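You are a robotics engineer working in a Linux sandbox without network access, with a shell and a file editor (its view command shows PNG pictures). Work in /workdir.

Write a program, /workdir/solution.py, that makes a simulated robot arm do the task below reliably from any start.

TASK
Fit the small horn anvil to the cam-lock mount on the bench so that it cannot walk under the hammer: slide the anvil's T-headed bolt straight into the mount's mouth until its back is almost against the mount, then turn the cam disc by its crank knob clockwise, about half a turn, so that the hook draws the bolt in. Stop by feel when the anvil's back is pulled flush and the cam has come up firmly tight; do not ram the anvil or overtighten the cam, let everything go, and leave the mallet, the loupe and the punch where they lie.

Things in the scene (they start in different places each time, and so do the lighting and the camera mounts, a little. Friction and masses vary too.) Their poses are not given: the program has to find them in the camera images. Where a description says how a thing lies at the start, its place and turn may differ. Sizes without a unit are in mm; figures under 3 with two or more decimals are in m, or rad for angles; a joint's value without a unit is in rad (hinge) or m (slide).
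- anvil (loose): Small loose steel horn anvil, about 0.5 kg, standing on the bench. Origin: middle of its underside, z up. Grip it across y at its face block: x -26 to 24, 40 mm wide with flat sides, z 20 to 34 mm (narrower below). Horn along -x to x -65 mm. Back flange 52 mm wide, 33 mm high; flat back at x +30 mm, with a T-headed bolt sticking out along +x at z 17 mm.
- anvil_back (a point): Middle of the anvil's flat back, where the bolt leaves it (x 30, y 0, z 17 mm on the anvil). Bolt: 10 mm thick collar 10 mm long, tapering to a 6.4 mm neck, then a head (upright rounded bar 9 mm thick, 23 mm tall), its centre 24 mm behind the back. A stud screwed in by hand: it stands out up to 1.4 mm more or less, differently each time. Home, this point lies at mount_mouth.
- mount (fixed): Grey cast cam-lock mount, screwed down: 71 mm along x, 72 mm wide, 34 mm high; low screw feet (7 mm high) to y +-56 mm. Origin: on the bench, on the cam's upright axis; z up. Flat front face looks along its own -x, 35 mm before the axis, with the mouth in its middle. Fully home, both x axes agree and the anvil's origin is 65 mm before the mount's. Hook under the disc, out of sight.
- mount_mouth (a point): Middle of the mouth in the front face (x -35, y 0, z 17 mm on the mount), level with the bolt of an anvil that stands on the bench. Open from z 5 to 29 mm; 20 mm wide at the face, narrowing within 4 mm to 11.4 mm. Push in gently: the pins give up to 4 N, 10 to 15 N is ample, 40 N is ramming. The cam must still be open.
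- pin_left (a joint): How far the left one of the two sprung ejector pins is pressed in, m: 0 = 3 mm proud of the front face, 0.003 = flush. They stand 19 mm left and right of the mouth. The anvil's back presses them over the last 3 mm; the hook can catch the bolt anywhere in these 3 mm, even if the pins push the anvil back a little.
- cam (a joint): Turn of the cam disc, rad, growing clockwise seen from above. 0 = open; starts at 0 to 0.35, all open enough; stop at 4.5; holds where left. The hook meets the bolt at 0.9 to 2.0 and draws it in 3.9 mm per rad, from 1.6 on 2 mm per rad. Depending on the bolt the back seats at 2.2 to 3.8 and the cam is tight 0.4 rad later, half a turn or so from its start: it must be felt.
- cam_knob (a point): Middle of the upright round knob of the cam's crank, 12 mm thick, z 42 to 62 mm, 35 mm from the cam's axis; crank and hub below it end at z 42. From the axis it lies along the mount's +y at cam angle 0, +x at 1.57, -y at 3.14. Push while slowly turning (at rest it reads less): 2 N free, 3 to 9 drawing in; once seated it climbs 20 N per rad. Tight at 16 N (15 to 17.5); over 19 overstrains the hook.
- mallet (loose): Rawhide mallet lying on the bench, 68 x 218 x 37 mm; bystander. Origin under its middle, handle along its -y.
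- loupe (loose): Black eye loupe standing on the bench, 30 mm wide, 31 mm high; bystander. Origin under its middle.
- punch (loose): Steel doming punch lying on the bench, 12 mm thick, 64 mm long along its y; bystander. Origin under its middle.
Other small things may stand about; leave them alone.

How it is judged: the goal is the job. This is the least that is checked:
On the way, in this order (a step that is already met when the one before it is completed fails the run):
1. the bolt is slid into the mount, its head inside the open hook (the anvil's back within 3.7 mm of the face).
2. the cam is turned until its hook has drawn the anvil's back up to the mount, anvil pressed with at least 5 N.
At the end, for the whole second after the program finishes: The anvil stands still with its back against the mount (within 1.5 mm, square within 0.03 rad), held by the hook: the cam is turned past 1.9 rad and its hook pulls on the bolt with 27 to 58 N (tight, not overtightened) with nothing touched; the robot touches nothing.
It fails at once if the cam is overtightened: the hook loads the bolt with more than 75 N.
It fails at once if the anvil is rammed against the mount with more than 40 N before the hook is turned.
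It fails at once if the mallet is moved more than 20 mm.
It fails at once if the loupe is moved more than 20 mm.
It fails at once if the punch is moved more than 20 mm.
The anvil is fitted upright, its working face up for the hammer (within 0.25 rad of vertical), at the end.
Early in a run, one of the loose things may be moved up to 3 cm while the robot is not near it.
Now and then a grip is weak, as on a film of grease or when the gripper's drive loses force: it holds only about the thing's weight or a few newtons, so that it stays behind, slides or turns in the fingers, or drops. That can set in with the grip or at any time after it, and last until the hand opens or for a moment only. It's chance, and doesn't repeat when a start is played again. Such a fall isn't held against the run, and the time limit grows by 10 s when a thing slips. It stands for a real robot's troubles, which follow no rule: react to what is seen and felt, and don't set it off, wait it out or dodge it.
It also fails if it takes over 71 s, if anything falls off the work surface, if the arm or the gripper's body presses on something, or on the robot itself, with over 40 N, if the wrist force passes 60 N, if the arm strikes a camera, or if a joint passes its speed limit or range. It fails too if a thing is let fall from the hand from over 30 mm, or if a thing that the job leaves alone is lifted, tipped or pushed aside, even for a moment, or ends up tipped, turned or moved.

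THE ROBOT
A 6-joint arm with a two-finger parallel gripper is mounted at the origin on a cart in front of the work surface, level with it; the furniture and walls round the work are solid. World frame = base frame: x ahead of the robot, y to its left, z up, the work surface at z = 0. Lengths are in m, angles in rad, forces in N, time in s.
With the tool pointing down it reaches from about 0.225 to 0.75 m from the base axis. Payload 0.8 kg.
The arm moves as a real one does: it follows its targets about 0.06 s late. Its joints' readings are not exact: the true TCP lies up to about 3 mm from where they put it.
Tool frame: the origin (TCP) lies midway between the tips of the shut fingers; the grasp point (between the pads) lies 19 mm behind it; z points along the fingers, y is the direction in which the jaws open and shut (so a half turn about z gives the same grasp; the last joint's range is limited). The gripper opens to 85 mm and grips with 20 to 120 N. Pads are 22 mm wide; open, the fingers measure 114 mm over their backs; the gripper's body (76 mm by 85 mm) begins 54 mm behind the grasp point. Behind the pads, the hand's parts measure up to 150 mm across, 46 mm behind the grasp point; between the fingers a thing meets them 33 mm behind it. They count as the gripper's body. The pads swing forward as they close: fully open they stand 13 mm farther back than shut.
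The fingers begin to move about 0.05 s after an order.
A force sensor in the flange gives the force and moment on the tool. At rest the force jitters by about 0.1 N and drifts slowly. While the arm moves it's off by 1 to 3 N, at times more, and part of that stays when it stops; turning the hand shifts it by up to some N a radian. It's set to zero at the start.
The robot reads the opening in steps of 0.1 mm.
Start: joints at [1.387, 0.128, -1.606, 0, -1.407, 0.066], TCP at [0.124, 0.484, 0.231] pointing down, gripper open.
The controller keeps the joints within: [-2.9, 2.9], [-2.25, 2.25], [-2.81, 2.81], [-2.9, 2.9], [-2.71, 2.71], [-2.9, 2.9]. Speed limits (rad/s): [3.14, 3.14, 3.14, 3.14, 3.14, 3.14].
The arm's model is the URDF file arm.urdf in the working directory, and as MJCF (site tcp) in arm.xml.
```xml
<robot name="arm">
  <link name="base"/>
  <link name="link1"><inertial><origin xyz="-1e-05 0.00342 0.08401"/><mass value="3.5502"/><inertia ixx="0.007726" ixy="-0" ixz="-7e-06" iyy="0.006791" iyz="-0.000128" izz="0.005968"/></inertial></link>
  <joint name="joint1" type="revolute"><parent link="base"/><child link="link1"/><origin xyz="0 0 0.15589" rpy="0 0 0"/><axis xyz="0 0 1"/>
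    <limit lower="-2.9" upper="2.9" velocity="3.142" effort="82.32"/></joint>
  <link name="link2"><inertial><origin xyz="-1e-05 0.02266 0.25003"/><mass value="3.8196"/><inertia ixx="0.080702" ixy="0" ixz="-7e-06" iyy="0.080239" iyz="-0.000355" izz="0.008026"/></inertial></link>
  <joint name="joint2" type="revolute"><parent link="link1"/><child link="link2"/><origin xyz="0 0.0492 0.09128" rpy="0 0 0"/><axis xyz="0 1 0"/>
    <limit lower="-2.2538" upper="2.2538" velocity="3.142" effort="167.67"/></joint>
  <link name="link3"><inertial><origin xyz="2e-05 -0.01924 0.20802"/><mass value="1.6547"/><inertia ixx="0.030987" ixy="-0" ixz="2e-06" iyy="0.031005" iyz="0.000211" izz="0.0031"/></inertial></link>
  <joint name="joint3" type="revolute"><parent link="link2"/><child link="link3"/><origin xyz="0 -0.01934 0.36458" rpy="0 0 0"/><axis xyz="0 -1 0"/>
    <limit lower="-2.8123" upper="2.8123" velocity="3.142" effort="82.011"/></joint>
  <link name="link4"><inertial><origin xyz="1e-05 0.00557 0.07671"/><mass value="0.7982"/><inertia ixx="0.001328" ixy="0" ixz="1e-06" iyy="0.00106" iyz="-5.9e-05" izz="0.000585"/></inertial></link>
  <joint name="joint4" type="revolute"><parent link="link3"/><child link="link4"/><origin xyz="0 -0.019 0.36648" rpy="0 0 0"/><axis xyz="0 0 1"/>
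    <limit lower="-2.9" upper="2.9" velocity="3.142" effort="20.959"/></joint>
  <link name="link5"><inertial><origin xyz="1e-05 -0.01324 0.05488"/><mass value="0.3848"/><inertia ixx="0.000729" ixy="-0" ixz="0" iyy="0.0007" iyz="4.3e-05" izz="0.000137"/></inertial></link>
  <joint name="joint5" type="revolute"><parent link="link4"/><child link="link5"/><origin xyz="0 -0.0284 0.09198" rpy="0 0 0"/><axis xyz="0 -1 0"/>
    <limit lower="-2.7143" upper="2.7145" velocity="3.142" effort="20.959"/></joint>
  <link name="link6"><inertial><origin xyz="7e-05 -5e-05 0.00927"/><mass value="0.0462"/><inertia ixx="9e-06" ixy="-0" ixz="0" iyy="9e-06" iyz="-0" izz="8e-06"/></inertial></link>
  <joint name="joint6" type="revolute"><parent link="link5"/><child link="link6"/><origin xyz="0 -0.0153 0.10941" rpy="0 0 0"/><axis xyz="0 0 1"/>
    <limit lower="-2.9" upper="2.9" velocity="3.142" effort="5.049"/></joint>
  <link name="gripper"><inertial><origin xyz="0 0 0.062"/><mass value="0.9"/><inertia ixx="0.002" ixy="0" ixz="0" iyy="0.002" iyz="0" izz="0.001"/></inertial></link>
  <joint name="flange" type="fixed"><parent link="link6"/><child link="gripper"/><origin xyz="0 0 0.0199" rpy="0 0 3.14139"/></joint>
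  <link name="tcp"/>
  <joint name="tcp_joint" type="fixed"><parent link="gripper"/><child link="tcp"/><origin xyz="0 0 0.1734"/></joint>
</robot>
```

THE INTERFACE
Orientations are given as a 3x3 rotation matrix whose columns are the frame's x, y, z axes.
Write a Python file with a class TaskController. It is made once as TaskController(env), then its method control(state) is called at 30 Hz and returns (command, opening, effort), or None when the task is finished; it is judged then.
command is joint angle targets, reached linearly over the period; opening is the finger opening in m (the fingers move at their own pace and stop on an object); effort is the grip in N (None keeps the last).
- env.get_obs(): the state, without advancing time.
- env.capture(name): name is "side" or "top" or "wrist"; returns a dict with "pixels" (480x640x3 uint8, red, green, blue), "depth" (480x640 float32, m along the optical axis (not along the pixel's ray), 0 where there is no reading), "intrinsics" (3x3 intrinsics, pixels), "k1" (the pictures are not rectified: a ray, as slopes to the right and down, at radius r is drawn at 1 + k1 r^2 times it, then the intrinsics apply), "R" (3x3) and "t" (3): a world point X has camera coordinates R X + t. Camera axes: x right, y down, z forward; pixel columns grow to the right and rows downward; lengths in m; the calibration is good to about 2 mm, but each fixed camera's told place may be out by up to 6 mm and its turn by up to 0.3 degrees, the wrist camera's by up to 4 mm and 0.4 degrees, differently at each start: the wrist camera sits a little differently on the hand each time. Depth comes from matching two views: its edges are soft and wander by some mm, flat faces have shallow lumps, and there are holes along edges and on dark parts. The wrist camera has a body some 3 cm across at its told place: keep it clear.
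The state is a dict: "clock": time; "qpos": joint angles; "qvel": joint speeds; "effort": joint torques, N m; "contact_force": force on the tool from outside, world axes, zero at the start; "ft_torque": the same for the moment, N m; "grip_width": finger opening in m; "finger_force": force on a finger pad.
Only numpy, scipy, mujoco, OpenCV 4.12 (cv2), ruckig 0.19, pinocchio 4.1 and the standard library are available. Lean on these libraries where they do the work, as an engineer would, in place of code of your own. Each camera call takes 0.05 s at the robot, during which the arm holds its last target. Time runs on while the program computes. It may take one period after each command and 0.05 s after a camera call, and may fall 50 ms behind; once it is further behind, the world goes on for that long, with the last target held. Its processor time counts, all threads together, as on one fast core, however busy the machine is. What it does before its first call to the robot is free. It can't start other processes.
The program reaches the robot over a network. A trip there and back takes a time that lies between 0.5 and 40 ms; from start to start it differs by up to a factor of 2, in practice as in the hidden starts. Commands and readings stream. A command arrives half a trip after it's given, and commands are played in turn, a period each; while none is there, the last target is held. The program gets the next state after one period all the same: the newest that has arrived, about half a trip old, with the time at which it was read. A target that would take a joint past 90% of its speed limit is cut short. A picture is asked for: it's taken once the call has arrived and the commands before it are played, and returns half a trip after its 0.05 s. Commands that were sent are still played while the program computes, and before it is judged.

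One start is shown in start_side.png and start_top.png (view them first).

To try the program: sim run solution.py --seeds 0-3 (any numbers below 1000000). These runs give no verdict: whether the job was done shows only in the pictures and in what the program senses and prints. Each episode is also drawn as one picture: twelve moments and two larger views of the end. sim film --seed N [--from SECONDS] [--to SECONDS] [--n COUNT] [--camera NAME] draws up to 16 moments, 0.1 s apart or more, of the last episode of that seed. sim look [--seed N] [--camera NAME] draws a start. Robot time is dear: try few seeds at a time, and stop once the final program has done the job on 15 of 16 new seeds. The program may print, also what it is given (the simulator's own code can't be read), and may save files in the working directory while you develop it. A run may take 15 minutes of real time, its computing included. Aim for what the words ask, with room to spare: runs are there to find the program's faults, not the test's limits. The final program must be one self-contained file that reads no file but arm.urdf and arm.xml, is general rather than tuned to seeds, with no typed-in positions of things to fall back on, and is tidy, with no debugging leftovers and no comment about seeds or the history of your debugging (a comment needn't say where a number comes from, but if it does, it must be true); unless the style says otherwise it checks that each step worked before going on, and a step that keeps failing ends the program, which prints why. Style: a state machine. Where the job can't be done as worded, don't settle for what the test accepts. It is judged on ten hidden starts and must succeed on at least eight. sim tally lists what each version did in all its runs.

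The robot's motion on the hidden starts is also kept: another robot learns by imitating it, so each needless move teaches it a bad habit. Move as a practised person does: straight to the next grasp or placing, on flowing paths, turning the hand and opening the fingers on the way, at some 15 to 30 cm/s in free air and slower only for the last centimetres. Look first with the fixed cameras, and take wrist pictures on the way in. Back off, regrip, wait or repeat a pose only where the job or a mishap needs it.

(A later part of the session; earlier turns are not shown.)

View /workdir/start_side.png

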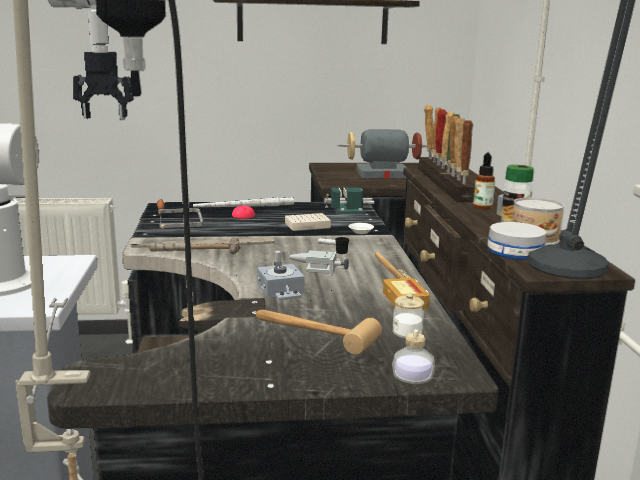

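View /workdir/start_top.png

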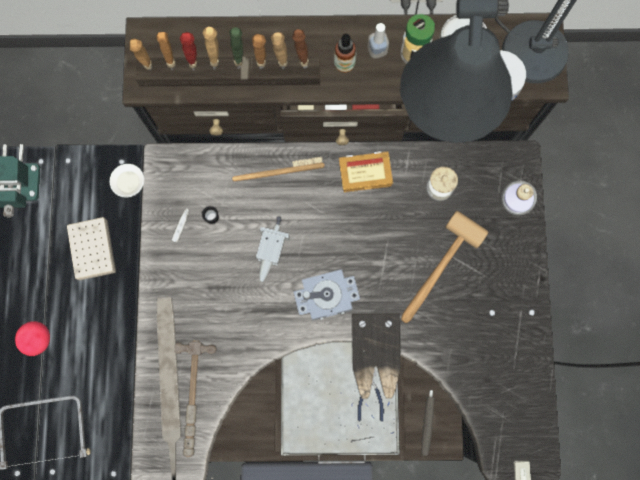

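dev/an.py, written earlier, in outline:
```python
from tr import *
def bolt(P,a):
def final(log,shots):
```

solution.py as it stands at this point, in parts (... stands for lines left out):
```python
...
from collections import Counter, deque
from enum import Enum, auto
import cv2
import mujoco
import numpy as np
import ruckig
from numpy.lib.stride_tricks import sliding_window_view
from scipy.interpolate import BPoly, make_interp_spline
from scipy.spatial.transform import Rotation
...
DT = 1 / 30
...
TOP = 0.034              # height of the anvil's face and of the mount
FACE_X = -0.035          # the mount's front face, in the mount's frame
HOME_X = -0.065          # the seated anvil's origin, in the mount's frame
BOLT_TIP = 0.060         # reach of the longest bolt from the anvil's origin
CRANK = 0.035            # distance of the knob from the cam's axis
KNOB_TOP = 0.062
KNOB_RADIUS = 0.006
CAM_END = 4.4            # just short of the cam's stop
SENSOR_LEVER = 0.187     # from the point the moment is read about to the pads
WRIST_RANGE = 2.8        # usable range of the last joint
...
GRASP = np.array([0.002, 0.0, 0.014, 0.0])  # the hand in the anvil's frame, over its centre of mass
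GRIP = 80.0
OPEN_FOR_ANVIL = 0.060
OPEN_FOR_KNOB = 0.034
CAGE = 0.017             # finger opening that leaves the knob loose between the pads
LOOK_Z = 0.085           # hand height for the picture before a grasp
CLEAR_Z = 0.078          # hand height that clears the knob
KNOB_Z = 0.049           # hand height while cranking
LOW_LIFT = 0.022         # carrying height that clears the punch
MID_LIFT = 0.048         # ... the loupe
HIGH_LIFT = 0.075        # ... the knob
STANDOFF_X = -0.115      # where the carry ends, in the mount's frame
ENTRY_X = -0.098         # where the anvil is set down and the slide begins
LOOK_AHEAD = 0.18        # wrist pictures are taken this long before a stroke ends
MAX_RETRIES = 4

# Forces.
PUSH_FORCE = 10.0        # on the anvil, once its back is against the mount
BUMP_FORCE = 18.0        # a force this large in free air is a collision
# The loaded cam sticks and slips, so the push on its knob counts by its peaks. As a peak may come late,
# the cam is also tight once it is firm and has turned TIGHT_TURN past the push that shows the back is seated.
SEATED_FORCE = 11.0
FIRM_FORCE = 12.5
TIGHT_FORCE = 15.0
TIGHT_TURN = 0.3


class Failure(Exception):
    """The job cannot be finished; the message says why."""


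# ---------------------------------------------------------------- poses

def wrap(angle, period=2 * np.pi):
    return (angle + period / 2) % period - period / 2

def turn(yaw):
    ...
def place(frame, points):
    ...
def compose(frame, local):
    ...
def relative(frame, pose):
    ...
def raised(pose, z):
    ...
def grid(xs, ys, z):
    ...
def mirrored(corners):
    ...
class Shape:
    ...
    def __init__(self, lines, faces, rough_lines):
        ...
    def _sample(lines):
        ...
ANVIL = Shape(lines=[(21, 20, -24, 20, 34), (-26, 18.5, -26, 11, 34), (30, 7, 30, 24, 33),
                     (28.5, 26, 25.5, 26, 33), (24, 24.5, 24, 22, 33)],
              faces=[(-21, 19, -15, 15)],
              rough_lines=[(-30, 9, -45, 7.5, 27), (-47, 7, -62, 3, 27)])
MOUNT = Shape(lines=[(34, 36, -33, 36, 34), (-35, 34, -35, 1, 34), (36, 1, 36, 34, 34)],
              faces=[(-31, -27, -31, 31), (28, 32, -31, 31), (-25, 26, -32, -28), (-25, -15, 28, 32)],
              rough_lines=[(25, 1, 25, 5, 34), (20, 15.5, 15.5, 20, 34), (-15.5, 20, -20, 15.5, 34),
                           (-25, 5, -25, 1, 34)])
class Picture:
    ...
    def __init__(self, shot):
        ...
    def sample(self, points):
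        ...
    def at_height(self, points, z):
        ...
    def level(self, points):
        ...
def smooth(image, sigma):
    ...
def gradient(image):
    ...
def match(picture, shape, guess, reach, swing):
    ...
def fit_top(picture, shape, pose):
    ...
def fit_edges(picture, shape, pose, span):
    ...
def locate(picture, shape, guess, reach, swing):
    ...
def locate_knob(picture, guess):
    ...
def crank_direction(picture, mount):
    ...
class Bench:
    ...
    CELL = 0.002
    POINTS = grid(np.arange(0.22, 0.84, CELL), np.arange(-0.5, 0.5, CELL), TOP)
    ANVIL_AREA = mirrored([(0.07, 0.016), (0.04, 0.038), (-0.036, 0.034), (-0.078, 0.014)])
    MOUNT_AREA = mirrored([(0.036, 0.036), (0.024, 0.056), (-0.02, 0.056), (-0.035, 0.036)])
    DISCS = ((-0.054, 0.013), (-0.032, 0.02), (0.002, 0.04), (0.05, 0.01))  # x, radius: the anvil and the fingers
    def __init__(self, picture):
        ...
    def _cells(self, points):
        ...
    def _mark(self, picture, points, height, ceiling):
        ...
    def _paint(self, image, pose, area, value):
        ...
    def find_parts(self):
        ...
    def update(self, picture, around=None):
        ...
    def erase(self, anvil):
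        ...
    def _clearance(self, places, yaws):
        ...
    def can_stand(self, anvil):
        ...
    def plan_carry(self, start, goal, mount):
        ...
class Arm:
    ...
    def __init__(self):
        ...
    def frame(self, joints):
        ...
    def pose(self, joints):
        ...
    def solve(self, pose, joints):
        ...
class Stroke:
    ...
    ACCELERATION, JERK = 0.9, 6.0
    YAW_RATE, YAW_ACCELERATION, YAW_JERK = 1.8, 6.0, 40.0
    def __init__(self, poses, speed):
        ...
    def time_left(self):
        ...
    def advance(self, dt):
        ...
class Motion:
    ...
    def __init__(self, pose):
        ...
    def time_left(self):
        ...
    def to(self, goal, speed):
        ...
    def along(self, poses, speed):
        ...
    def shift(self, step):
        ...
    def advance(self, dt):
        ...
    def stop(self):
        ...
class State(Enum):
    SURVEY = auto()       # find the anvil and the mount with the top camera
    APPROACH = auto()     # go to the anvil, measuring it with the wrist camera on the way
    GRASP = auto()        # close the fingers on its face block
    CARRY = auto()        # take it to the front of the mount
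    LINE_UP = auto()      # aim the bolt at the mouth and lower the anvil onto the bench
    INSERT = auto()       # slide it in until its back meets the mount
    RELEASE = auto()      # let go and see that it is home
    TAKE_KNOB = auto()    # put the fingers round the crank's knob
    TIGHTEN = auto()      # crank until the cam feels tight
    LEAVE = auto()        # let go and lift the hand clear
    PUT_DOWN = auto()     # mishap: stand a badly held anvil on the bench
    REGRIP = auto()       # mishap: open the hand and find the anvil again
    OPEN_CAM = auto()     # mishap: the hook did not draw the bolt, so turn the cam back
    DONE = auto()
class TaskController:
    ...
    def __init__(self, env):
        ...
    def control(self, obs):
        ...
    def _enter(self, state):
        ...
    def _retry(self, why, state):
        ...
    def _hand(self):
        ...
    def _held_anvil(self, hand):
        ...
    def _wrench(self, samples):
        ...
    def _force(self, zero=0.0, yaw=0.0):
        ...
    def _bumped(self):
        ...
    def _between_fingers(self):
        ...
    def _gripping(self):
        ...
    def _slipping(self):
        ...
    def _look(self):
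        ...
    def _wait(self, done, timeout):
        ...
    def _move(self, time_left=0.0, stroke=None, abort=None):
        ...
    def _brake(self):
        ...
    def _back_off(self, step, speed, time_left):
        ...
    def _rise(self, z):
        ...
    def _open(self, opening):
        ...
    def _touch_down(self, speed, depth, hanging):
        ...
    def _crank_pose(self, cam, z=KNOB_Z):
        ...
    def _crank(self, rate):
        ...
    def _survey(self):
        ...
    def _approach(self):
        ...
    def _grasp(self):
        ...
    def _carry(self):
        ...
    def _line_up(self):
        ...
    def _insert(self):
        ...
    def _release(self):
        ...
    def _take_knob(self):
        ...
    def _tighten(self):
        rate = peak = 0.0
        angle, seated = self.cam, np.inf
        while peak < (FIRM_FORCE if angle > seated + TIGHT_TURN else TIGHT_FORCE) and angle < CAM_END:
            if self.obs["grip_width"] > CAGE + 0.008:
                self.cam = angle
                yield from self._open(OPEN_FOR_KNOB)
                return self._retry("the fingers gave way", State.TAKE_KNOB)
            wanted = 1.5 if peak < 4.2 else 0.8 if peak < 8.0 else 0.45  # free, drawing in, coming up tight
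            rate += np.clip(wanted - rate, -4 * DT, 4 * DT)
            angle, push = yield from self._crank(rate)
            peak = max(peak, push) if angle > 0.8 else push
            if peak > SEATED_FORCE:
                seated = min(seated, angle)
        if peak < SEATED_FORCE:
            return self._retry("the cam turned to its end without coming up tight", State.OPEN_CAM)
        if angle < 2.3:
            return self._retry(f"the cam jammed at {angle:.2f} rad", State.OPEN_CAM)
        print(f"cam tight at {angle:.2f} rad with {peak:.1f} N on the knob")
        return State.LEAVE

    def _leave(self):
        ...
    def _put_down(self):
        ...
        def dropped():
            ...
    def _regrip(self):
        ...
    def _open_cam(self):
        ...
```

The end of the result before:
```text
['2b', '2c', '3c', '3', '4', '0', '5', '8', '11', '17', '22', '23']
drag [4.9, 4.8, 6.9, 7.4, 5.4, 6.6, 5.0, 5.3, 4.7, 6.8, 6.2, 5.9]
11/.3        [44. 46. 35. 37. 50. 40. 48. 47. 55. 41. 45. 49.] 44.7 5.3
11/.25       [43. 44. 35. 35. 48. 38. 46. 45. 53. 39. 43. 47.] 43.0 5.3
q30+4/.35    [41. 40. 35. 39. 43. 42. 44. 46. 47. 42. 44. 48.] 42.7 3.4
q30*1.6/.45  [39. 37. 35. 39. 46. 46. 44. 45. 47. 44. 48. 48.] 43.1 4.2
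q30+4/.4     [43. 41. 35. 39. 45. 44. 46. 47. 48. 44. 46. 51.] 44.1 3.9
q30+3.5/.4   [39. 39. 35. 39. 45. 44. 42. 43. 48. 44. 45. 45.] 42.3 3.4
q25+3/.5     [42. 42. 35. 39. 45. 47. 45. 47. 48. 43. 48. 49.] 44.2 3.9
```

```bash
cd /workdir; python - <<'E'
s=open('solution.py').read()
def rep(a,b):
    global s
    assert s.count(a)==1,(s.count(a),a); s=s.replace(a,b)
def between(a,b,new):
    global s
    i=s.index(a); j=s.index(b,i); s=s[:i]+new+s[j:]
between('# The loaded cam sticks','\n\nclass Failure','''# The loaded cam sticks and slips, so the push on its knob counts by its peaks. It is tight at TIGHT_FORCE.
# A cam with little friction would be overstrained by then, so it is also tight once it pushes back with
# FIRM_FORCE and has turned TIGHT_TURN since the push rose SEATED_RISE above the drag of drawing in.
HOOK_FORCE = 4.2         # above this the hook has met the bolt
SEATED_RISE = 4.0
FIRM_FORCE = 12.0
TIGHT_FORCE = 15.0
TIGHT_TURN = 0.35
''')
rep('''        angle, seated = self.cam, np.inf
''','''        angle, seated, drag = self.cam, np.inf, []
''')
rep("1.5 if peak < 4.2 else","1.5 if peak < HOOK_FORCE else")
rep('''            if peak > SEATED_FORCE:
                seated = min(seated, angle)
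        if peak < SEATED_FORCE:''','''            if push > HOOK_FORCE and angle > 0.8:
                drag.append(push)
                if push > np.percentile(drag, 30) + SEATED_RISE:
                    seated = min(seated, angle)
        if peak < FIRM_FORCE:''')
open('solution.py','w').write(s)
E
cat solution.py; awk 'length>120' solution.py
```

```bash
cd /workdir/dev; cat > marg.py <<'E'
from an import *
om=S.match; rec=[]
def m2(p,sh,g,r,sw):
    o=om(p,sh,g,r,sw); rec.append(('A' if sh is S.ANVIL else 'M',round(float(o[1]),2))); return o
S.match=m2; ims=[]
for s in sys.argv[1:]:
    log,shots=pickle.load(open(f'../data/r{s}.pkl','rb')); rec.clear()
    b=S.Bench(S.Picture(shots[1][3])); a,m=b.find_parts(); top=list(rec); rec.clear()
    n,lab,st,_=cv2.connectedComponentsWithStats((b.height>.02).astype(np.uint8)); info=[]
    for p in (a,m):
        i=lab[b._cells(p)]; c=np.median(b.colour[lab==i],axis=0); info+=[int(st[i,4]*4),round(float(np.percentile(b.height[lab==i],70))*1e3),round(float(np.ptp(c)/c.max()),2)]
    x=[x for x in shots if x[0]=='LINE_UP'][-1]; l=min(log,key=lambda l:abs(l['clock']-x[2])); P=S.Picture(x[3])
    _,sl=S.locate(P,S.ANVIL,l['pose']-[0,0,.014,0],.02,.2); S.locate(P,S.MOUNT,m,.025,.2)
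    print(s,top,info,'lineup',rec,sl)
    t=[x[3]['pixels'] for x in shots if x[0]!='PULL' and x[1]=='top']
    ims.append(np.dstack([t[-1].mean(2),t[-1].mean(2),t[1].mean(2)])[110:400,100:540].astype(np.uint8))
while len(ims)%4: ims.append(ims[0]*0)
cv2.imwrite('/tmp/m.png',np.vstack([np.hstack(ims[i:i+4]) for i in range(0,len(ims),4)]))
E
python marg.py 0 3 4 5 6 7 8 11 14 17 22 23
```

View /tmp/m.png

```text
"""Fit the horn anvil to the cam-lock mount and tighten the cam by feel.

A pose is (x, y, z, yaw): everything stands upright and the hand always points down, with its x axis
(the side that carries the wrist camera) at that yaw. Units are m, rad, N and s.
"""
from collections import Counter, deque
from enum import Enum, auto

import cv2
import mujoco
import numpy as np
import ruckig
from numpy.lib.stride_tricks import sliding_window_view
from scipy.interpolate import BPoly, make_interp_spline
from scipy.spatial.transform import Rotation

cv2.setNumThreads(1)

DT = 1 / 30

# Geometry of the parts.
TOP = 0.034              # height of the anvil's face and of the mount
FACE_X = -0.035          # the mount's front face, in the mount's frame
HOME_X = -0.065          # the seated anvil's origin, in the mount's frame
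BOLT_TIP = 0.060         # reach of the longest bolt from the anvil's origin
CRANK = 0.035            # distance of the knob from the cam's axis
KNOB_TOP = 0.062
KNOB_RADIUS = 0.006
CAM_END = 4.4            # just short of the cam's stop
SENSOR_LEVER = 0.187     # from the point the moment is read about to the pads
WRIST_RANGE = 2.8        # usable range of the last joint

# Handling.
GRASP = np.array([0.002, 0.0, 0.014, 0.0])  # the hand in the anvil's frame, over its centre of mass
GRIP = 80.0
OPEN_FOR_ANVIL = 0.060
OPEN_FOR_KNOB = 0.034
CAGE = 0.017             # finger opening that leaves the knob loose between the pads
LOOK_Z = 0.085           # hand height for the picture before a grasp
CLEAR_Z = 0.078          # hand height that clears the knob
KNOB_Z = 0.049           # hand height while cranking
LOW_LIFT = 0.022         # carrying height that clears the punch
MID_LIFT = 0.048         # ... the loupe
HIGH_LIFT = 0.075        # ... the knob
STANDOFF_X = -0.115      # where the carry ends, in the mount's frame
ENTRY_X = -0.098         # where the anvil is set down and the slide begins
LOOK_AHEAD = 0.18        # wrist pictures are taken this long before a stroke ends
MAX_RETRIES = 4

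# Forces.
PUSH_FORCE = 10.0        # on the anvil, once its back is against the mount
BUMP_FORCE = 18.0        # a force this large in free air is a collision
# The loaded cam sticks and slips, so the push on its knob counts by its peaks. It is tight at TIGHT_FORCE.
# A cam with little friction would be overstrained by then, so it is also tight once it pushes back with
# FIRM_FORCE and has turned TIGHT_TURN since the push rose SEATED_RISE above the drag of drawing in.
HOOK_FORCE = 4.2         # above this the hook has met the bolt
SEATED_RISE = 4.0
FIRM_FORCE = 12.0
TIGHT_FORCE = 15.0
TIGHT_TURN = 0.35


class Failure(Exception):
    """The job cannot be finished; the message says why."""


# ---------------------------------------------------------------- poses

def wrap(angle, period=2 * np.pi):
    return (angle + period / 2) % period - period / 2


def turn(yaw):
    c, s = np.cos(yaw), np.sin(yaw)
    return np.array([[c, -s, 0.0], [s, c, 0.0], [0.0, 0.0, 1.0]])


def place(frame, points):
    """World coordinates of points given in a frame."""
    return np.asarray(points) @ turn(frame[3]).T + frame[:3]


def compose(frame, local):
    return np.r_[place(frame, local[:3]), frame[3] + local[3]]


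def relative(frame, pose):
    """A pose as seen from a frame."""
    return np.r_[(pose[:3] - frame[:3]) @ turn(frame[3]), wrap(pose[3] - frame[3])]


def raised(pose, z):
    return np.array([pose[0], pose[1], z, pose[3]])


def grid(xs, ys, z):
    return np.stack(np.meshgrid(xs, ys, [z], indexing="ij"), -1)[:, :, 0]


def mirrored(corners):
    """A polygon on the bench from the half of it that lies at +y."""
    return np.array([(x, y, 0) for x, y in corners] + [(x, -y, 0) for x, y in corners[::-1]])


# ---------------------------------------------------------------- perception

class Shape:
    """What the cameras see of a part from above: its edges and its flat top. Built from mm."""

    def __init__(self, lines, faces, rough_lines):
        """Lines are sharp edges; rough lines only help to recognise the part; faces are (x0, x1, y0, y1)."""
        self.edges, self.normals = self._sample(lines)
        rough, rough_normals = self._sample(rough_lines)
        self.outline = np.vstack([self.edges, rough])[::2]
        self.outline_normals = np.vstack([self.normals, rough_normals])[::2]
        self.face = np.vstack([grid(np.arange(x0, x1 + 1, 2), np.arange(y0, y1 + 1, 2), 1000 * TOP).reshape(-1, 3)
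                               for x0, x1, y0, y1 in faces]) / 1000

    @staticmethod
    def _sample(lines):
        """Points and outward normals of anticlockwise lines (x0, y0, x1, y1, z) and their mirror images in y."""
        points, normals = [], []
        for x0, y0, x1, y1, z in lines:
            length = np.hypot(x1 - x0, y1 - y0)
            line = np.linspace([x0, y0, z], [x1, y1, z], int(length / 2) + 1) / 1000
            normal = np.tile([(y1 - y0) / length, (x0 - x1) / length, 0], (len(line), 1))
            points += [line, line * [1, -1, 1]]
            normals += [normal, normal * [1, -1, 1]]
        return np.vstack(points), np.vstack(normals)


ANVIL = Shape(lines=[(21, 20, -24, 20, 34), (-26, 18.5, -26, 11, 34), (30, 7, 30, 24, 33),
                     (28.5, 26, 25.5, 26, 33), (24, 24.5, 24, 22, 33)],
              faces=[(-21, 19, -15, 15)],
              rough_lines=[(-30, 9, -45, 7.5, 27), (-47, 7, -62, 3, 27)])
MOUNT = Shape(lines=[(34, 36, -33, 36, 34), (-35, 34, -35, 1, 34), (36, 1, 36, 34, 34)],
              faces=[(-31, -27, -31, 31), (28, 32, -31, 31), (-25, 26, -32, -28), (-25, -15, 28, 32)],
              rough_lines=[(25, 1, 25, 5, 34), (20, 15.5, 15.5, 20, 34), (-15.5, 20, -20, 15.5, 34),
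                           (-25, 5, -25, 1, 34)])


class Picture:
    """A calibrated colour and depth picture that is sampled at world points."""

    def __init__(self, shot):
        self.pixels, self.depth = shot["pixels"], shot["depth"]
        self.intrinsics, self.k1 = shot["intrinsics"], shot["k1"]
        self.R = shot["R"]
        self.eye = -self.R.T @ shot["t"]
        self.bench = np.zeros(3)  # apparent bench plane: height = bench @ (x, y, 1)

    def sample(self, points):
        """Colour and surface height (NaN if unknown) seen along the rays through a 2-D array of points."""
        local = (points - self.eye) @ self.R.T
        slopes = local[..., :2] / local[..., 2:]
        radius2 = slopes[..., :1] ** 2 + slopes[..., 1:] ** 2
        pixel = slopes * (1 + self.k1 * radius2) * np.diag(self.intrinsics)[:2] + self.intrinsics[:2, 2]
        pixel = np.where(radius2 < 2, pixel, -9).astype(np.float32)
        colour = cv2.remap(self.pixels, pixel, None, cv2.INTER_LINEAR, borderMode=cv2.BORDER_REPLICATE)
        depth = cv2.remap(self.depth, pixel, None, cv2.INTER_NEAREST)
        height = self.eye[2] + (points[..., 2] - self.eye[2]) * depth / local[..., 2]
        height -= points[..., :2] @ self.bench[:2] + self.bench[2]
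        return colour.astype(np.float32), np.where(depth > 0, height, np.nan).astype(np.float32)

    def at_height(self, points, z):
        """Where the rays through the points cross the height z."""
        return self.eye + (points - self.eye) * ((z - self.eye[2]) / (points[..., 2] - self.eye[2]))[..., None]

    def level(self, points):
        """Fit the bench among the points, so that heights count from it."""
        height = self.sample(points)[1].ravel()
        terms = np.c_[points[..., :2].reshape(-1, 2), np.ones(height.size)]
        plane = np.zeros(3)
        for tolerance in (0.025, 0.012, 0.007, 0.006):
            near = np.abs(height - terms @ plane) < tolerance
            plane = np.linalg.lstsq(terms[near], height[near], rcond=None)[0]
        self.bench = self.bench + plane


def smooth(image, sigma):
    """Gaussian blur that fills small NaN holes."""
    weight = cv2.GaussianBlur(np.isfinite(image).astype(np.float32), (0, 0), sigma)
    total = cv2.GaussianBlur(np.nan_to_num(image), (0, 0), sigma)
    return np.where(weight > 0.05, total / np.maximum(weight, 0.05), np.nan).astype(np.float32)


def gradient(image):
    return cv2.Sobel(image, cv2.CV_32F, 0, 1) / 8, cv2.Sobel(image, cv2.CV_32F, 1, 0) / 8


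def match(picture, shape, guess, reach, swing):
    """Search within `reach` and `swing` of a guess for the pose whose outline lies on colour edges and on
    steps in height. Returns the pose and a score from 0 to 2."""
    cell, directions = 0.0015, 16
    shifts = int(reach / cell)
    half = shifts + 48
    steps = np.arange(-half, half + 1) * cell
    top = guess[2] + TOP
    colour, height = picture.sample(grid(guess[0] + steps, guess[1] + steps, top))
    height = smooth(height, 0.8)
    visible = cv2.erode((height < top + 0.02).astype(np.uint8), np.ones((3, 3), np.uint8))
    colour_x, colour_y = gradient(cv2.GaussianBlur(colour, (0, 0), 0.6))
    step_x, step_y = gradient(np.clip((np.nan_to_num(height) - top + 0.028) / 0.022, 0, 1).astype(np.float32))
    evidence = []
    for angle in np.arange(directions) * 2 * np.pi / directions:
        c, s = np.float32(np.cos(angle)), np.float32(np.sin(angle))
        contrast = cv2.transform(np.abs(c * colour_x + s * colour_y), np.ones((1, 3)) / 3)
        evidence.append(visible * (np.minimum(contrast / 16, 1) + np.clip(-(c * step_x + s * step_y) / 0.25, -1, 1)))
    windows = sliding_window_view(np.array(evidence), (2 * shifts + 1,) * 2, axis=(1, 2))

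    best_score, best = -np.inf, guess
    for yaw in guess[3] + np.linspace(-swing, swing, 2 * int(swing / 0.04) + 1):
        points = picture.at_height(place(np.r_[guess[:3], yaw], shape.outline), top)
        rows, columns = np.clip(np.rint((points[:, :2] - guess[:2]) / cell).astype(int) + 48, 0, 96).T
        facing = yaw + np.arctan2(shape.outline_normals[:, 1], shape.outline_normals[:, 0])
        scores = windows[np.rint(facing / (2 * np.pi) * directions).astype(int) % directions, rows, columns].mean(0)
        if scores.max() > best_score:
            shift = np.array(np.unravel_index(scores.argmax(), scores.shape)) - shifts
            best_score, best = scores.max(), np.r_[guess[:2] + shift * cell, guess[2], yaw]
    return best, best_score


def fit_top(picture, shape, pose):
    """The pose moved along the line of sight onto the part's top as seen in depth, and that top's slope."""
    points = place(pose, shape.face)
    height = picture.sample(points[None])[1][0]
    near = np.abs(height - points[:, 2]) < 0.02
    terms = np.c_[shape.face[:, :2], np.ones(len(points))]
    for tolerance in (0.004, 0.0015):
        if near.sum() < 40:
            return None, None
        plane = np.linalg.lstsq(terms[near], height[near], rcond=None)[0]
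        near = np.abs(height - terms @ plane) < tolerance
    if near.sum() < 40:
        return None, None
    centre = points[near].mean(0)
    return pose + np.r_[picture.at_height(centre, height[near].mean()) - centre, 0], plane[:2]


def fit_edges(picture, shape, pose, span):
    """Fit the pose to the colour edges within `span` of the shape's; None if too few of them agree."""
    offsets = np.arange(-span, span, 0.00015)
    points = place(pose, shape.edges)
    normals = shape.normals @ turn(pose[3]).T
    colour, height = picture.sample(points[:, None] + offsets[:, None] * normals[:, None])
    contrast = np.linalg.norm(np.gradient(cv2.GaussianBlur(colour, (9, 1), 1.5), axis=1), axis=2)
    # The top's own edge is the innermost strong one: beyond it lie those of the side faces.
    peaks = (contrast >= cv2.dilate(contrast, np.ones((1, 5), np.uint8))) & \
            (contrast > np.maximum(0.4 * contrast.max(1, keepdims=True), 1.5))
    peaks[:, [0, -1]] = False
    found = peaks.any(1) & (np.abs(height[:, 0] - points[:, 2]) < 0.006) & np.isfinite(height[:, -1])
    error = offsets[peaks.argmax(1)]
    terms = np.c_[normals[:, :2], np.cross(points - pose[:3], normals)[:, 2]]
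    damping = np.diag([0.01, 0.01, 1e-6])
    step = np.zeros(3)
    for scale in (0.002, 0.001, 0.0005, 0.0003, 0.0003):
        weighted = terms.T * found / (1 + ((error - terms @ step) / scale) ** 2) ** 2
        step = np.linalg.solve(weighted @ terms + damping, weighted @ error)
    if (found & (np.abs(error - terms @ step) < 0.0008)).sum() < 25:
        return None
    return pose + [step[0], step[1], 0, step[2]]


def locate(picture, shape, guess, reach, swing):
    """Accurate pose of a part in a wrist picture and the slope of its top; (None, None) if it is not there."""
    pose, score = match(picture, shape, guess, reach, swing)
    if score < 0.35:
        return None, None
    for span in (0.004, 0.002):
        pose, slope = fit_top(picture, shape, pose)
        pose = None if pose is None else fit_edges(picture, shape, pose, span)
        if pose is None:
            return None, None
    return pose, slope


def locate_knob(picture, guess):
    """Centre of the knob's top near a guess, or None."""
    steps = np.arange(-0.018, 0.018, 0.0004)
    points = grid(guess[0] + steps, guess[1] + steps, guess[2])
    height = smooth(picture.sample(points)[1], 1.0)
    count, labels, stats, _ = cv2.connectedComponentsWithStats((np.abs(height - guess[2]) < 0.005).astype(np.uint8))
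    fill = stats[:, cv2.CC_STAT_AREA] * 0.0004 ** 2 / (np.pi * KNOB_RADIUS ** 2)
    discs = [labels == i for i in range(1, count) if 0.5 < fill[i] < 1.6 and stats[i, 2:4].max() < 42]
    tops = [picture.at_height(points[disc].mean(0), np.median(height[disc])) for disc in discs]
    return min(tops, key=lambda top: np.linalg.norm(top - guess), default=None)


def crank_direction(picture, mount):
    """World direction of the dark crank across the bright cam disc."""
    angles = np.linspace(0, 2 * np.pi, 72, endpoint=False)
    spokes = np.c_[np.cos(angles), np.sin(angles), 0 * angles]
    colour, _ = picture.sample(mount[:3] + [0, 0, 0.038] + np.linspace(0.015, 0.022, 5)[:, None, None] * spokes)
    brightness = colour.mean((0, 2))
    darkness = np.maximum((np.median(brightness) + brightness.min()) / 2 - brightness, 0)
    return np.arctan2(*(darkness @ spokes)[1::-1])


class Bench:
    """Map of the bench within the arm's reach: what stands on it, and where it ends."""
    CELL = 0.002
    POINTS = grid(np.arange(0.22, 0.84, CELL), np.arange(-0.5, 0.5, CELL), TOP)
    ANVIL_AREA = mirrored([(0.07, 0.016), (0.04, 0.038), (-0.036, 0.034), (-0.078, 0.014)])
    MOUNT_AREA = mirrored([(0.036, 0.036), (0.024, 0.056), (-0.02, 0.056), (-0.035, 0.036)])
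    DISCS = ((-0.054, 0.013), (-0.032, 0.02), (0.002, 0.04), (0.05, 0.01))  # x, radius: the anvil and the fingers

    def __init__(self, picture):
        picture.level(self.POINTS[::4, ::4])
        self.picture = picture
        self.colour, height = picture.sample(self.POINTS)
        self.height = smooth(height, 1.2)
        self.void = ~(self.height > -0.012)
        self.blocked = np.zeros(self.void.shape, np.uint8)
        self.room = None  # distance from each cell to the nearest obstacle
< truncated lines 315-669 >
... CRANK * np.cos(cam), 0, np.pi / 2 - cam])
        return np.r_[pose[:2], z, max(pose[3], self.joints[0] - WRIST_RANGE)]

    def _crank(self, rate):
        """Crank for one period; one pad pushes the knob. Returns the cam's angle and the push along the
        knob's circle. The push comes from the pad, as the wrist sensor drifts while the hand turns."""
        self.cam += rate * DT
        self.motion.shift(self._crank_pose(self.cam) - self.motion.goal)
        yield
        hand, side = self._hand(), np.sign(rate)
        axis = relative(hand, self.mount)
        pad = side * self.obs["grip_width"] / 2 - axis[1]  # from the cam's axis to the pushing pad's plane
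        lag = np.arcsin(np.clip((pad - side * KNOB_RADIUS) / CRANK, -1, 1))
        angle = self.cam + wrap(self.mount[3] + np.pi / 2 - hand[3] - lag - self.cam)
        pressure = 2 * self.obs["finger_force"]  # the reading is the mean of the two pads
        friction = self._force(self.unloaded, hand[3])[0]
        return angle, pressure * np.cos(lag) - side * friction * pad / CRANK

    # ---- the states

    def _survey(self):
        position, rotation = self.arm.frame(self.obs["qpos"])
        wrist = Picture(self.env.capture("wrist"))
        self.camera = wrist.R @ rotation, (wrist.eye - position) @ rotation
        self.bench = Bench(Picture(self.env.capture("top")))
        self.anvil, self.mount = self.bench.find_parts()
        if self.anvil is None or self.mount is None:
            yield
            return self._retry("the top camera does not show both the anvil and the mount", State.SURVEY)
        self.anvil[3] = wrap(self.anvil[3])
        if abs(self.anvil[3] - np.arctan2(self.anvil[1], self.anvil[0])) > WRIST_RANGE:
            raise Failure("the anvil is turned too far for the wrist")
        self.bench.erase(self.anvil)
        self.motion.to(raised(compose(self.anvil, GRASP), LOOK_Z), 0.3)
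        return State.APPROACH

    def _approach(self):
        """Entered with the hand on its way to a view of the anvil."""
        if not (yield from self._move(LOOK_AHEAD)):
            return self._retry("bumped into something", State.REGRIP)
        picture, hand = self._look()
        anvil, slope = locate(picture, ANVIL, raised(self.anvil, 0), 0.048, 0.7)
        if anvil is None:
            anvil, slope = locate(picture, ANVIL, raised(self.anvil, 0), 0.09, np.pi)
        if anvil is None or np.linalg.norm(slope) > 0.25:
            yield from self._rise(self.motion.goal[2] + 0.04)
            return self._retry("no upright anvil in the wrist picture", State.APPROACH)
        self.anvil = np.r_[anvil[:2], 0, wrap(anvil[3])]
        self.bench.update(picture, hand)
        grasp = compose(self.anvil, GRASP)
        off = relative(grasp, self.motion.goal)
        if abs(off[0]) > 0.015 or abs(off[1]) > 0.007 or abs(off[3]) > 0.15:
            # Too far off for a straight way down: get over the anvil before the fingertips reach its face.
            yield from self._rise(TOP + 0.012)
            over = raised(grasp, min(self.motion.goal[2], TOP + 0.03))
            yield from self._move(0.35, self.motion.to(over, 0.2))
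        self.motion.to(grasp, 0.15)
        if not (yield from self._move(0.03)):
            return self._retry("the fingers landed on something", State.REGRIP)
        return State.GRASP

    def _grasp(self):
        self.unloaded = self._wrench(4)
        self.hold = GRASP
        self.opening = 0.0
        yield
        self.bench.update(Picture(self.env.capture("top")))
        self.bench.erase(self.anvil)
        if not (yield from self._wait(lambda: self._gripping() and not self._bumped(), 1.0)):
            return self._retry("no firm grip on the anvil", State.REGRIP)
        in_mount = relative(self.mount, self.anvil)
        bolt_in_mouth = FACE_X - BOLT_TIP < in_mount[0] < FACE_X and abs(in_mount[1]) < 0.012
        if bolt_in_mouth and self.hanging is not None:
            return State.INSERT
        return State.CARRY

    def _carry(self):
        standoff = raised(compose(self.mount, [STANDOFF_X, 0, 0, 0]), 0)
        self.path, self.lift = self.bench.plan_carry(self.anvil, standoff, self.mount)
        stroke = self.motion.to(self.motion.goal + [0, 0, self.lift, 0], 0.2)
        held = yield from self._move(0.25, stroke, self._slipping)
        if held:
            stroke = self.motion.along(np.array([compose(pose, GRASP) for pose in self.path]), 0.25)
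            held = yield from self._move(0.25, stroke, self._slipping)
        if held:
            self.motion.to(self.motion.goal - [0, 0, self.lift - LOW_LIFT, 0], 0.2)
            held = yield from self._move(LOOK_AHEAD, abort=self._slipping)
        if not held:
            return self._retry("the grip gave way, or the anvil bumped", State.PUT_DOWN)
        return State.LINE_UP

    def _line_up(self):
        """One picture shows both the held anvil and the mount, so the camera's own errors cancel."""
        picture, hand = self._look()
        anvil, slope = locate(picture, ANVIL, self._held_anvil(hand), 0.02, 0.2)
        if anvil is None:
            return self._retry("the anvil has shifted in the fingers", State.PUT_DOWN)
        self.anvil, self.hold = anvil, relative(anvil, hand)
        if np.abs(slope).max() > 0.035 or self.hold[2] > GRASP[2] + 0.009:
            return self._retry("the anvil has slipped in the fingers", State.PUT_DOWN)
        mount, _ = locate(picture, MOUNT, self.mount, 0.025, 0.2)
        if mount is None:
            yield from self._back_off([0, 0, 0.02], 0.15, 0.0)
            return self._retry("the mount is not in the wrist picture", State.LINE_UP)
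        self.mount = mount
        self.hanging = self._wrench(12)
        self.motion.to(compose(compose(mount, [ENTRY_X, 0, 0.0015, 0]), self.hold), 0.12)
        if not (yield from self._move(0.1, abort=self._slipping)):
            return self._retry("the grip gave way, or the anvil bumped", State.PUT_DOWN)
        if not (yield from self._touch_down(0.008, 0.005, self.hanging[2])):
            return self._retry("the anvil did not meet the bench", State.PUT_DOWN)
        return State.INSERT

    def _insert(self):
        """Slide along the mount's axis, resting lightly on the bench and yielding sideways to the mouth."""
        axes = turn(self.mount[3])
        speed = 0.0
        while True:
            self.anvil = self._held_anvil(self._hand())
            gap = HOME_X - relative(self.mount, self.anvil)[0]
            force = self._force(self.hanging, self.mount[3])
            if -force[0] > PUSH_FORCE:
                break
            # Slipping fingers slide along the block until they push on its flange, hence the extra travel.
            if gap < -0.018 or not self._between_fingers():
                return self._retry("the anvil did not come along", State.REGRIP)
            speed = min(speed + 0.2 * DT, np.clip(5 * gap, 0.012, 0.035))
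            sideways = 0.0006 * (force[1] - np.clip(force[1], -1.0, 1.0))
            upward = 0.0004 * np.clip(force[2] - 3.5, -2, 10)
            self.motion.shift(np.r_[axes @ [speed, sideways, upward] * DT, 0])
            yield
        self.motion.stop()
        spring = relative(self._hand(), self.motion.goal)[0]
        if gap > 0.003:
            yield from self._back_off(axes @ [STANDOFF_X - HOME_X + gap - spring, 0, 0], 0.08, 0.15)
            yield from self._back_off([0, 0, LOW_LIFT], 0.15, 0.0)
            again = self.tries[State.INSERT] > 0
            return self._retry(f"the bolt stuck {1000 * gap:.0f} mm short", State.PUT_DOWN if again else State.LINE_UP)
        # Take the push off, so that the arm does not spring forward when the fingers open.
        yield from self._back_off(axes @ [-spring, 0, 0], 0.03, 0.05)
        return State.RELEASE

    def _release(self):
        yield from self._open(OPEN_FOR_ANVIL)
        picture, hand = self._look()
        anvil, _ = locate(picture, ANVIL, compose(self.mount, [HOME_X, 0, 0, 0]), 0.03, 0.2)
        mount, _ = locate(picture, MOUNT, self.mount, 0.006, 0.04)
        knob = locate_knob(picture, place(self.mount, [0.006, CRANK, KNOB_TOP]))
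        if anvil is None or mount is None or knob is None:
            yield from self._back_off([0, 0, 0.025], 0.15, 0.0)
            return self._retry("the anvil, the mount or the open crank is not in the wrist picture", State.RELEASE)
        self.anvil, self.mount = anvil, mount
        off = relative(mount, anvil) - [HOME_X, 0, 0, 0]
        if off[0] < -0.0038 or abs(off[1]) > 0.003 or abs(off[3]) > 0.08:
            return self._retry(f"the anvil stands askew or {-1000 * off[0]:.1f} mm out", State.REGRIP)
        self.view_yaw = hand[3]
        self.cam = self.cam_open = np.arctan2(*relative(mount, np.r_[knob, 0])[:2])
        return State.TAKE_KNOB

    def _take_knob(self):
        yield from self._rise(CLEAR_Z)
        self.opening = OPEN_FOR_KNOB
        self.motion.to(self._crank_pose(self.cam, max(CLEAR_Z, self.motion.goal[2])), 0.2)
        if not (yield from self._move(LOOK_AHEAD)):
            return self._retry("bumped into something", State.TAKE_KNOB)
        picture, hand = self._look()
        knob = locate_knob(picture, self._crank_pose(self.cam, self.mount[2] + KNOB_TOP)[:3])
        if knob is None:
            yield from self._rise(self.motion.goal[2] + 0.015)
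            return self._retry("the knob is not in the wrist picture", State.TAKE_KNOB)
        mount, _ = locate(picture, MOUNT, self.mount, 0.012, 0.04)
        if mount is not None and self.view_yaw is not None:
            # Two views of the mount, a quarter turn apart, show where the camera really sits on the hand.
            before, now = turn(self.view_yaw)[:2, :2], turn(hand[3])[:2, :2]
            error = np.linalg.solve(before - now, (mount - self.mount)[:2])
            self.camera_error[:2] += error
            self.mount[:2] += before @ error
            knob[:2] += now @ error
        self.view_yaw = None
        self.cam += wrap(np.arctan2(*relative(self.mount, np.r_[knob, 0])[:2]) - self.cam)
        self.motion.to(self._crank_pose(self.cam), 0.12)
        if not (yield from self._move(0.1)):
            return self._retry("the fingers landed on the knob", State.TAKE_KNOB)
        self.opening = CAGE
        self.unloaded = self._wrench(6)
        if not (yield from self._wait(lambda: self.obs["grip_width"] < CAGE + 0.006, 1.0)):
            return self._retry("the fingers do not close round the knob", State.TAKE_KNOB)
        return State.TIGHTEN

    def _tighten(self):
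        rate = peak = 0.0
        angle, seated, drag = self.cam, np.inf, []
        while peak < (FIRM_FORCE if angle > seated + TIGHT_TURN else TIGHT_FORCE) and angle < CAM_END:
            if self.obs["grip_width"] > CAGE + 0.008:
                self.cam = angle
                yield from self._open(OPEN_FOR_KNOB)
                return self._retry("the fingers gave way", State.TAKE_KNOB)
            wanted = 1.5 if peak < HOOK_FORCE else 0.8 if peak < 8.0 else 0.45  # free, drawing in, coming up tight
            rate += np.clip(wanted - rate, -4 * DT, 4 * DT)
            angle, push = yield from self._crank(rate)
            peak = max(peak, push) if angle > 0.8 else push
            if push > HOOK_FORCE and angle > 0.8:
                drag.append(push)
                if push > np.percentile(drag, 30) + SEATED_RISE:
                    seated = min(seated, angle)
        if peak < FIRM_FORCE:
            return self._retry("the cam turned to its end without coming up tight", State.OPEN_CAM)
        if angle < 2.3:
            return self._retry(f"the cam jammed at {angle:.2f} rad", State.OPEN_CAM)
        print(f"cam tight at {angle:.2f} rad with {peak:.1f} N on the knob")
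        return State.LEAVE

    def _leave(self):
        yield from self._open(OPEN_FOR_KNOB)
        self.opening = OPEN_FOR_ANVIL  # wider, as the unloaded arm springs on towards the knob
        yield from self._back_off([0, 0, 0.05], 0.2, 0.0)
        picture, _ = self._look()
        anvil, _ = locate(picture, ANVIL, compose(self.mount, [HOME_X, 0, 0, 0]), 0.008, 0.08)
        mount, _ = locate(picture, MOUNT, self.mount, 0.005, 0.04)
        if anvil is None or mount is None:
            print("done: tight by feel; the fingers hide the joint from the camera")
            return State.DONE
        off = relative(mount, anvil) - [HOME_X, 0, 0, 0]
        if off[0] < -0.0025 or abs(off[3]) > 0.06:
            raise Failure(f"the cam is tight but the anvil is {-1000 * off[0]:.1f} mm out, {off[3]:.2f} rad askew")
        print(f"done: gap {-1000 * off[0]:.1f} mm, {off[3]:.3f} rad off square")
        return State.DONE

    def _put_down(self):
        """If the anvil still hangs in the fingers, stand it at the nearest safe place along the carry."""
        def dropped():
            return not self._between_fingers()

        if self.motion.strokes:
            yield from self._brake()
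        if dropped() or self._wrench(3)[2] - self.unloaded[2] > -2.0:
            return State.REGRIP
        here = self._held_anvil(self.motion.goal)
        if not self.bench.can_stand(here):
            now = np.linalg.norm(self.path[:, :2] - here[:2], axis=1).argmin()
            safe = [0] + [i for i, pose in enumerate(self.path) if self.bench.can_stand(pose)]
            spot = min(safe, key=lambda i: abs(i - now))
            way = [here, *self.path[np.linspace(now, spot, abs(spot - now) + 1).round().astype(int)]]
            del way[1:min(3, len(way) - 1)]
            yield from self._rise(GRASP[2] + self.lift)
            self.motion.along(np.array([raised(compose(pose, self.hold), 0) for pose in way]), 0.15)
            yield from self._move(abort=dropped)
        if not dropped():
            self.motion.to(raised(self.motion.goal, min(self.motion.goal[2], GRASP[2] + LOW_LIFT)), 0.15)
            yield from self._move(abort=dropped)
        if not dropped():
            yield from self._touch_down(0.02, self.motion.goal[2] - GRASP[2] + 0.003, self.unloaded[2] - 4.0)
        self.anvil = self._held_anvil(self._hand())
        return State.REGRIP

    def _regrip(self):
        self.motion.stop()
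        yield from self._open(OPEN_FOR_ANVIL)
        grasp = compose(self.anvil, GRASP)
        if np.linalg.norm(grasp[:2] - self.motion.goal[:2]) > 0.015:
            yield from self._rise(LOOK_Z)
            self.motion.to(raised(grasp, self.motion.goal[2]), 0.2)
        else:
            yield from self._wait(lambda: False, 0.2)  # a dropped anvil must come to rest before the picture
        return State.APPROACH

    def _open_cam(self):
        rate, angle = 0.0, self.cam
        while angle > self.cam_open + 0.1:
            rate = max(rate - 4 * DT, -np.clip(3 * (angle - self.cam_open), 0.4, 1.5))
            angle, push = yield from self._crank(rate)
            if push > 25 or self.cam < -0.6:
                raise Failure("the cam does not turn back")
        return State.REGRIP
```

```text
0 [('M', 1.07), ('A', 1.44), ('A', 0.75)] [3004, 33, 0.01, 4856, 33, 0.05] lineup [('A', 0.89), ('M', 0.68)] [0.0092 0.0041]
3 [('A', 1.35), ('M', 0.96), ('A', 0.57)] [2380, 33, 0.04, 5968, 36, 0.09] lineup [('A', 0.98), ('M', 0.71)] [0.0093 0.0177]
4 [('A', 1.37), ('M', 0.95), ('A', 0.7)] [2928, 36, 0.1, 5160, 37, 0.13] lineup [('A', 0.79), ('M', 0.64)] [0.0107 0.0089]
5 [('A', 1.34), ('M', 0.89), ('A', 0.76)] [2872, 33, 0.12, 5376, 39, 0.16] lineup [('A', 0.72), ('M', 0.67)] [0.0087 0.0079]
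6 [('A', 1.38), ('M', 0.97), ('A', 0.39)] [2988, 35, 0.08, 4928, 34, 0.12] lineup [('A', 0.99), ('M', 0.56)] [0.002  0.0124]
7 [('A', 1.29), ('M', 0.87), ('A', 0.8), ('A', 0.56)] [2444, 34, 0.05, 5152, 36, 0.1] lineup [('A', 0.98), ('M', 0.63)] [0.0078 0.0042]
8 [('M', 1.04), ('A', 1.49)] [2560, 34, 0.1, 5148, 37, 0.16] lineup [('A', 0.95), ('M', 0.68)] [0.0073 0.0083]
11 [('M', 0.92), ('A', 1.4), ('A', 0.61)] [2564, 34, 0.04, 4940, 35, 0.12] lineup [('A', 0.99), ('M', 0.64)] [ 0.0084 -0.0013]
14 [('A', 1.4), ('M', 1.01), ('A', 0.74)] [2824, 35, 0.05, 5256, 36, 0.09] lineup [('A', 1.05), ('M', 0.67)] [0.0179 0.0085]
17 [('A', 1.13), ('M', 0.99), ('A', 0.7)] [2524, 36, 0.13, 5012, 37, 0.17] lineup [('A', 0.88), ('M', 0.59)] [ 0.0127 -0.003 ]
22 [('A', 1.4), ('M', 1.05), ('A', 0.73), ('A', 0.62)] [2480, 31, 0.1, 5116, 37, 0.16] lineup [('A', 1.07), ('M', 0.64)] [0.0154 0.0011]
23 [('A', 1.31), ('M', 0.96), ('A', 0.79)] [2708, 35, 0.01, 4668, 33, 0.02] lineup [('A', 0.99), ('M', 0.58)] [0.0034 0.0075]
```

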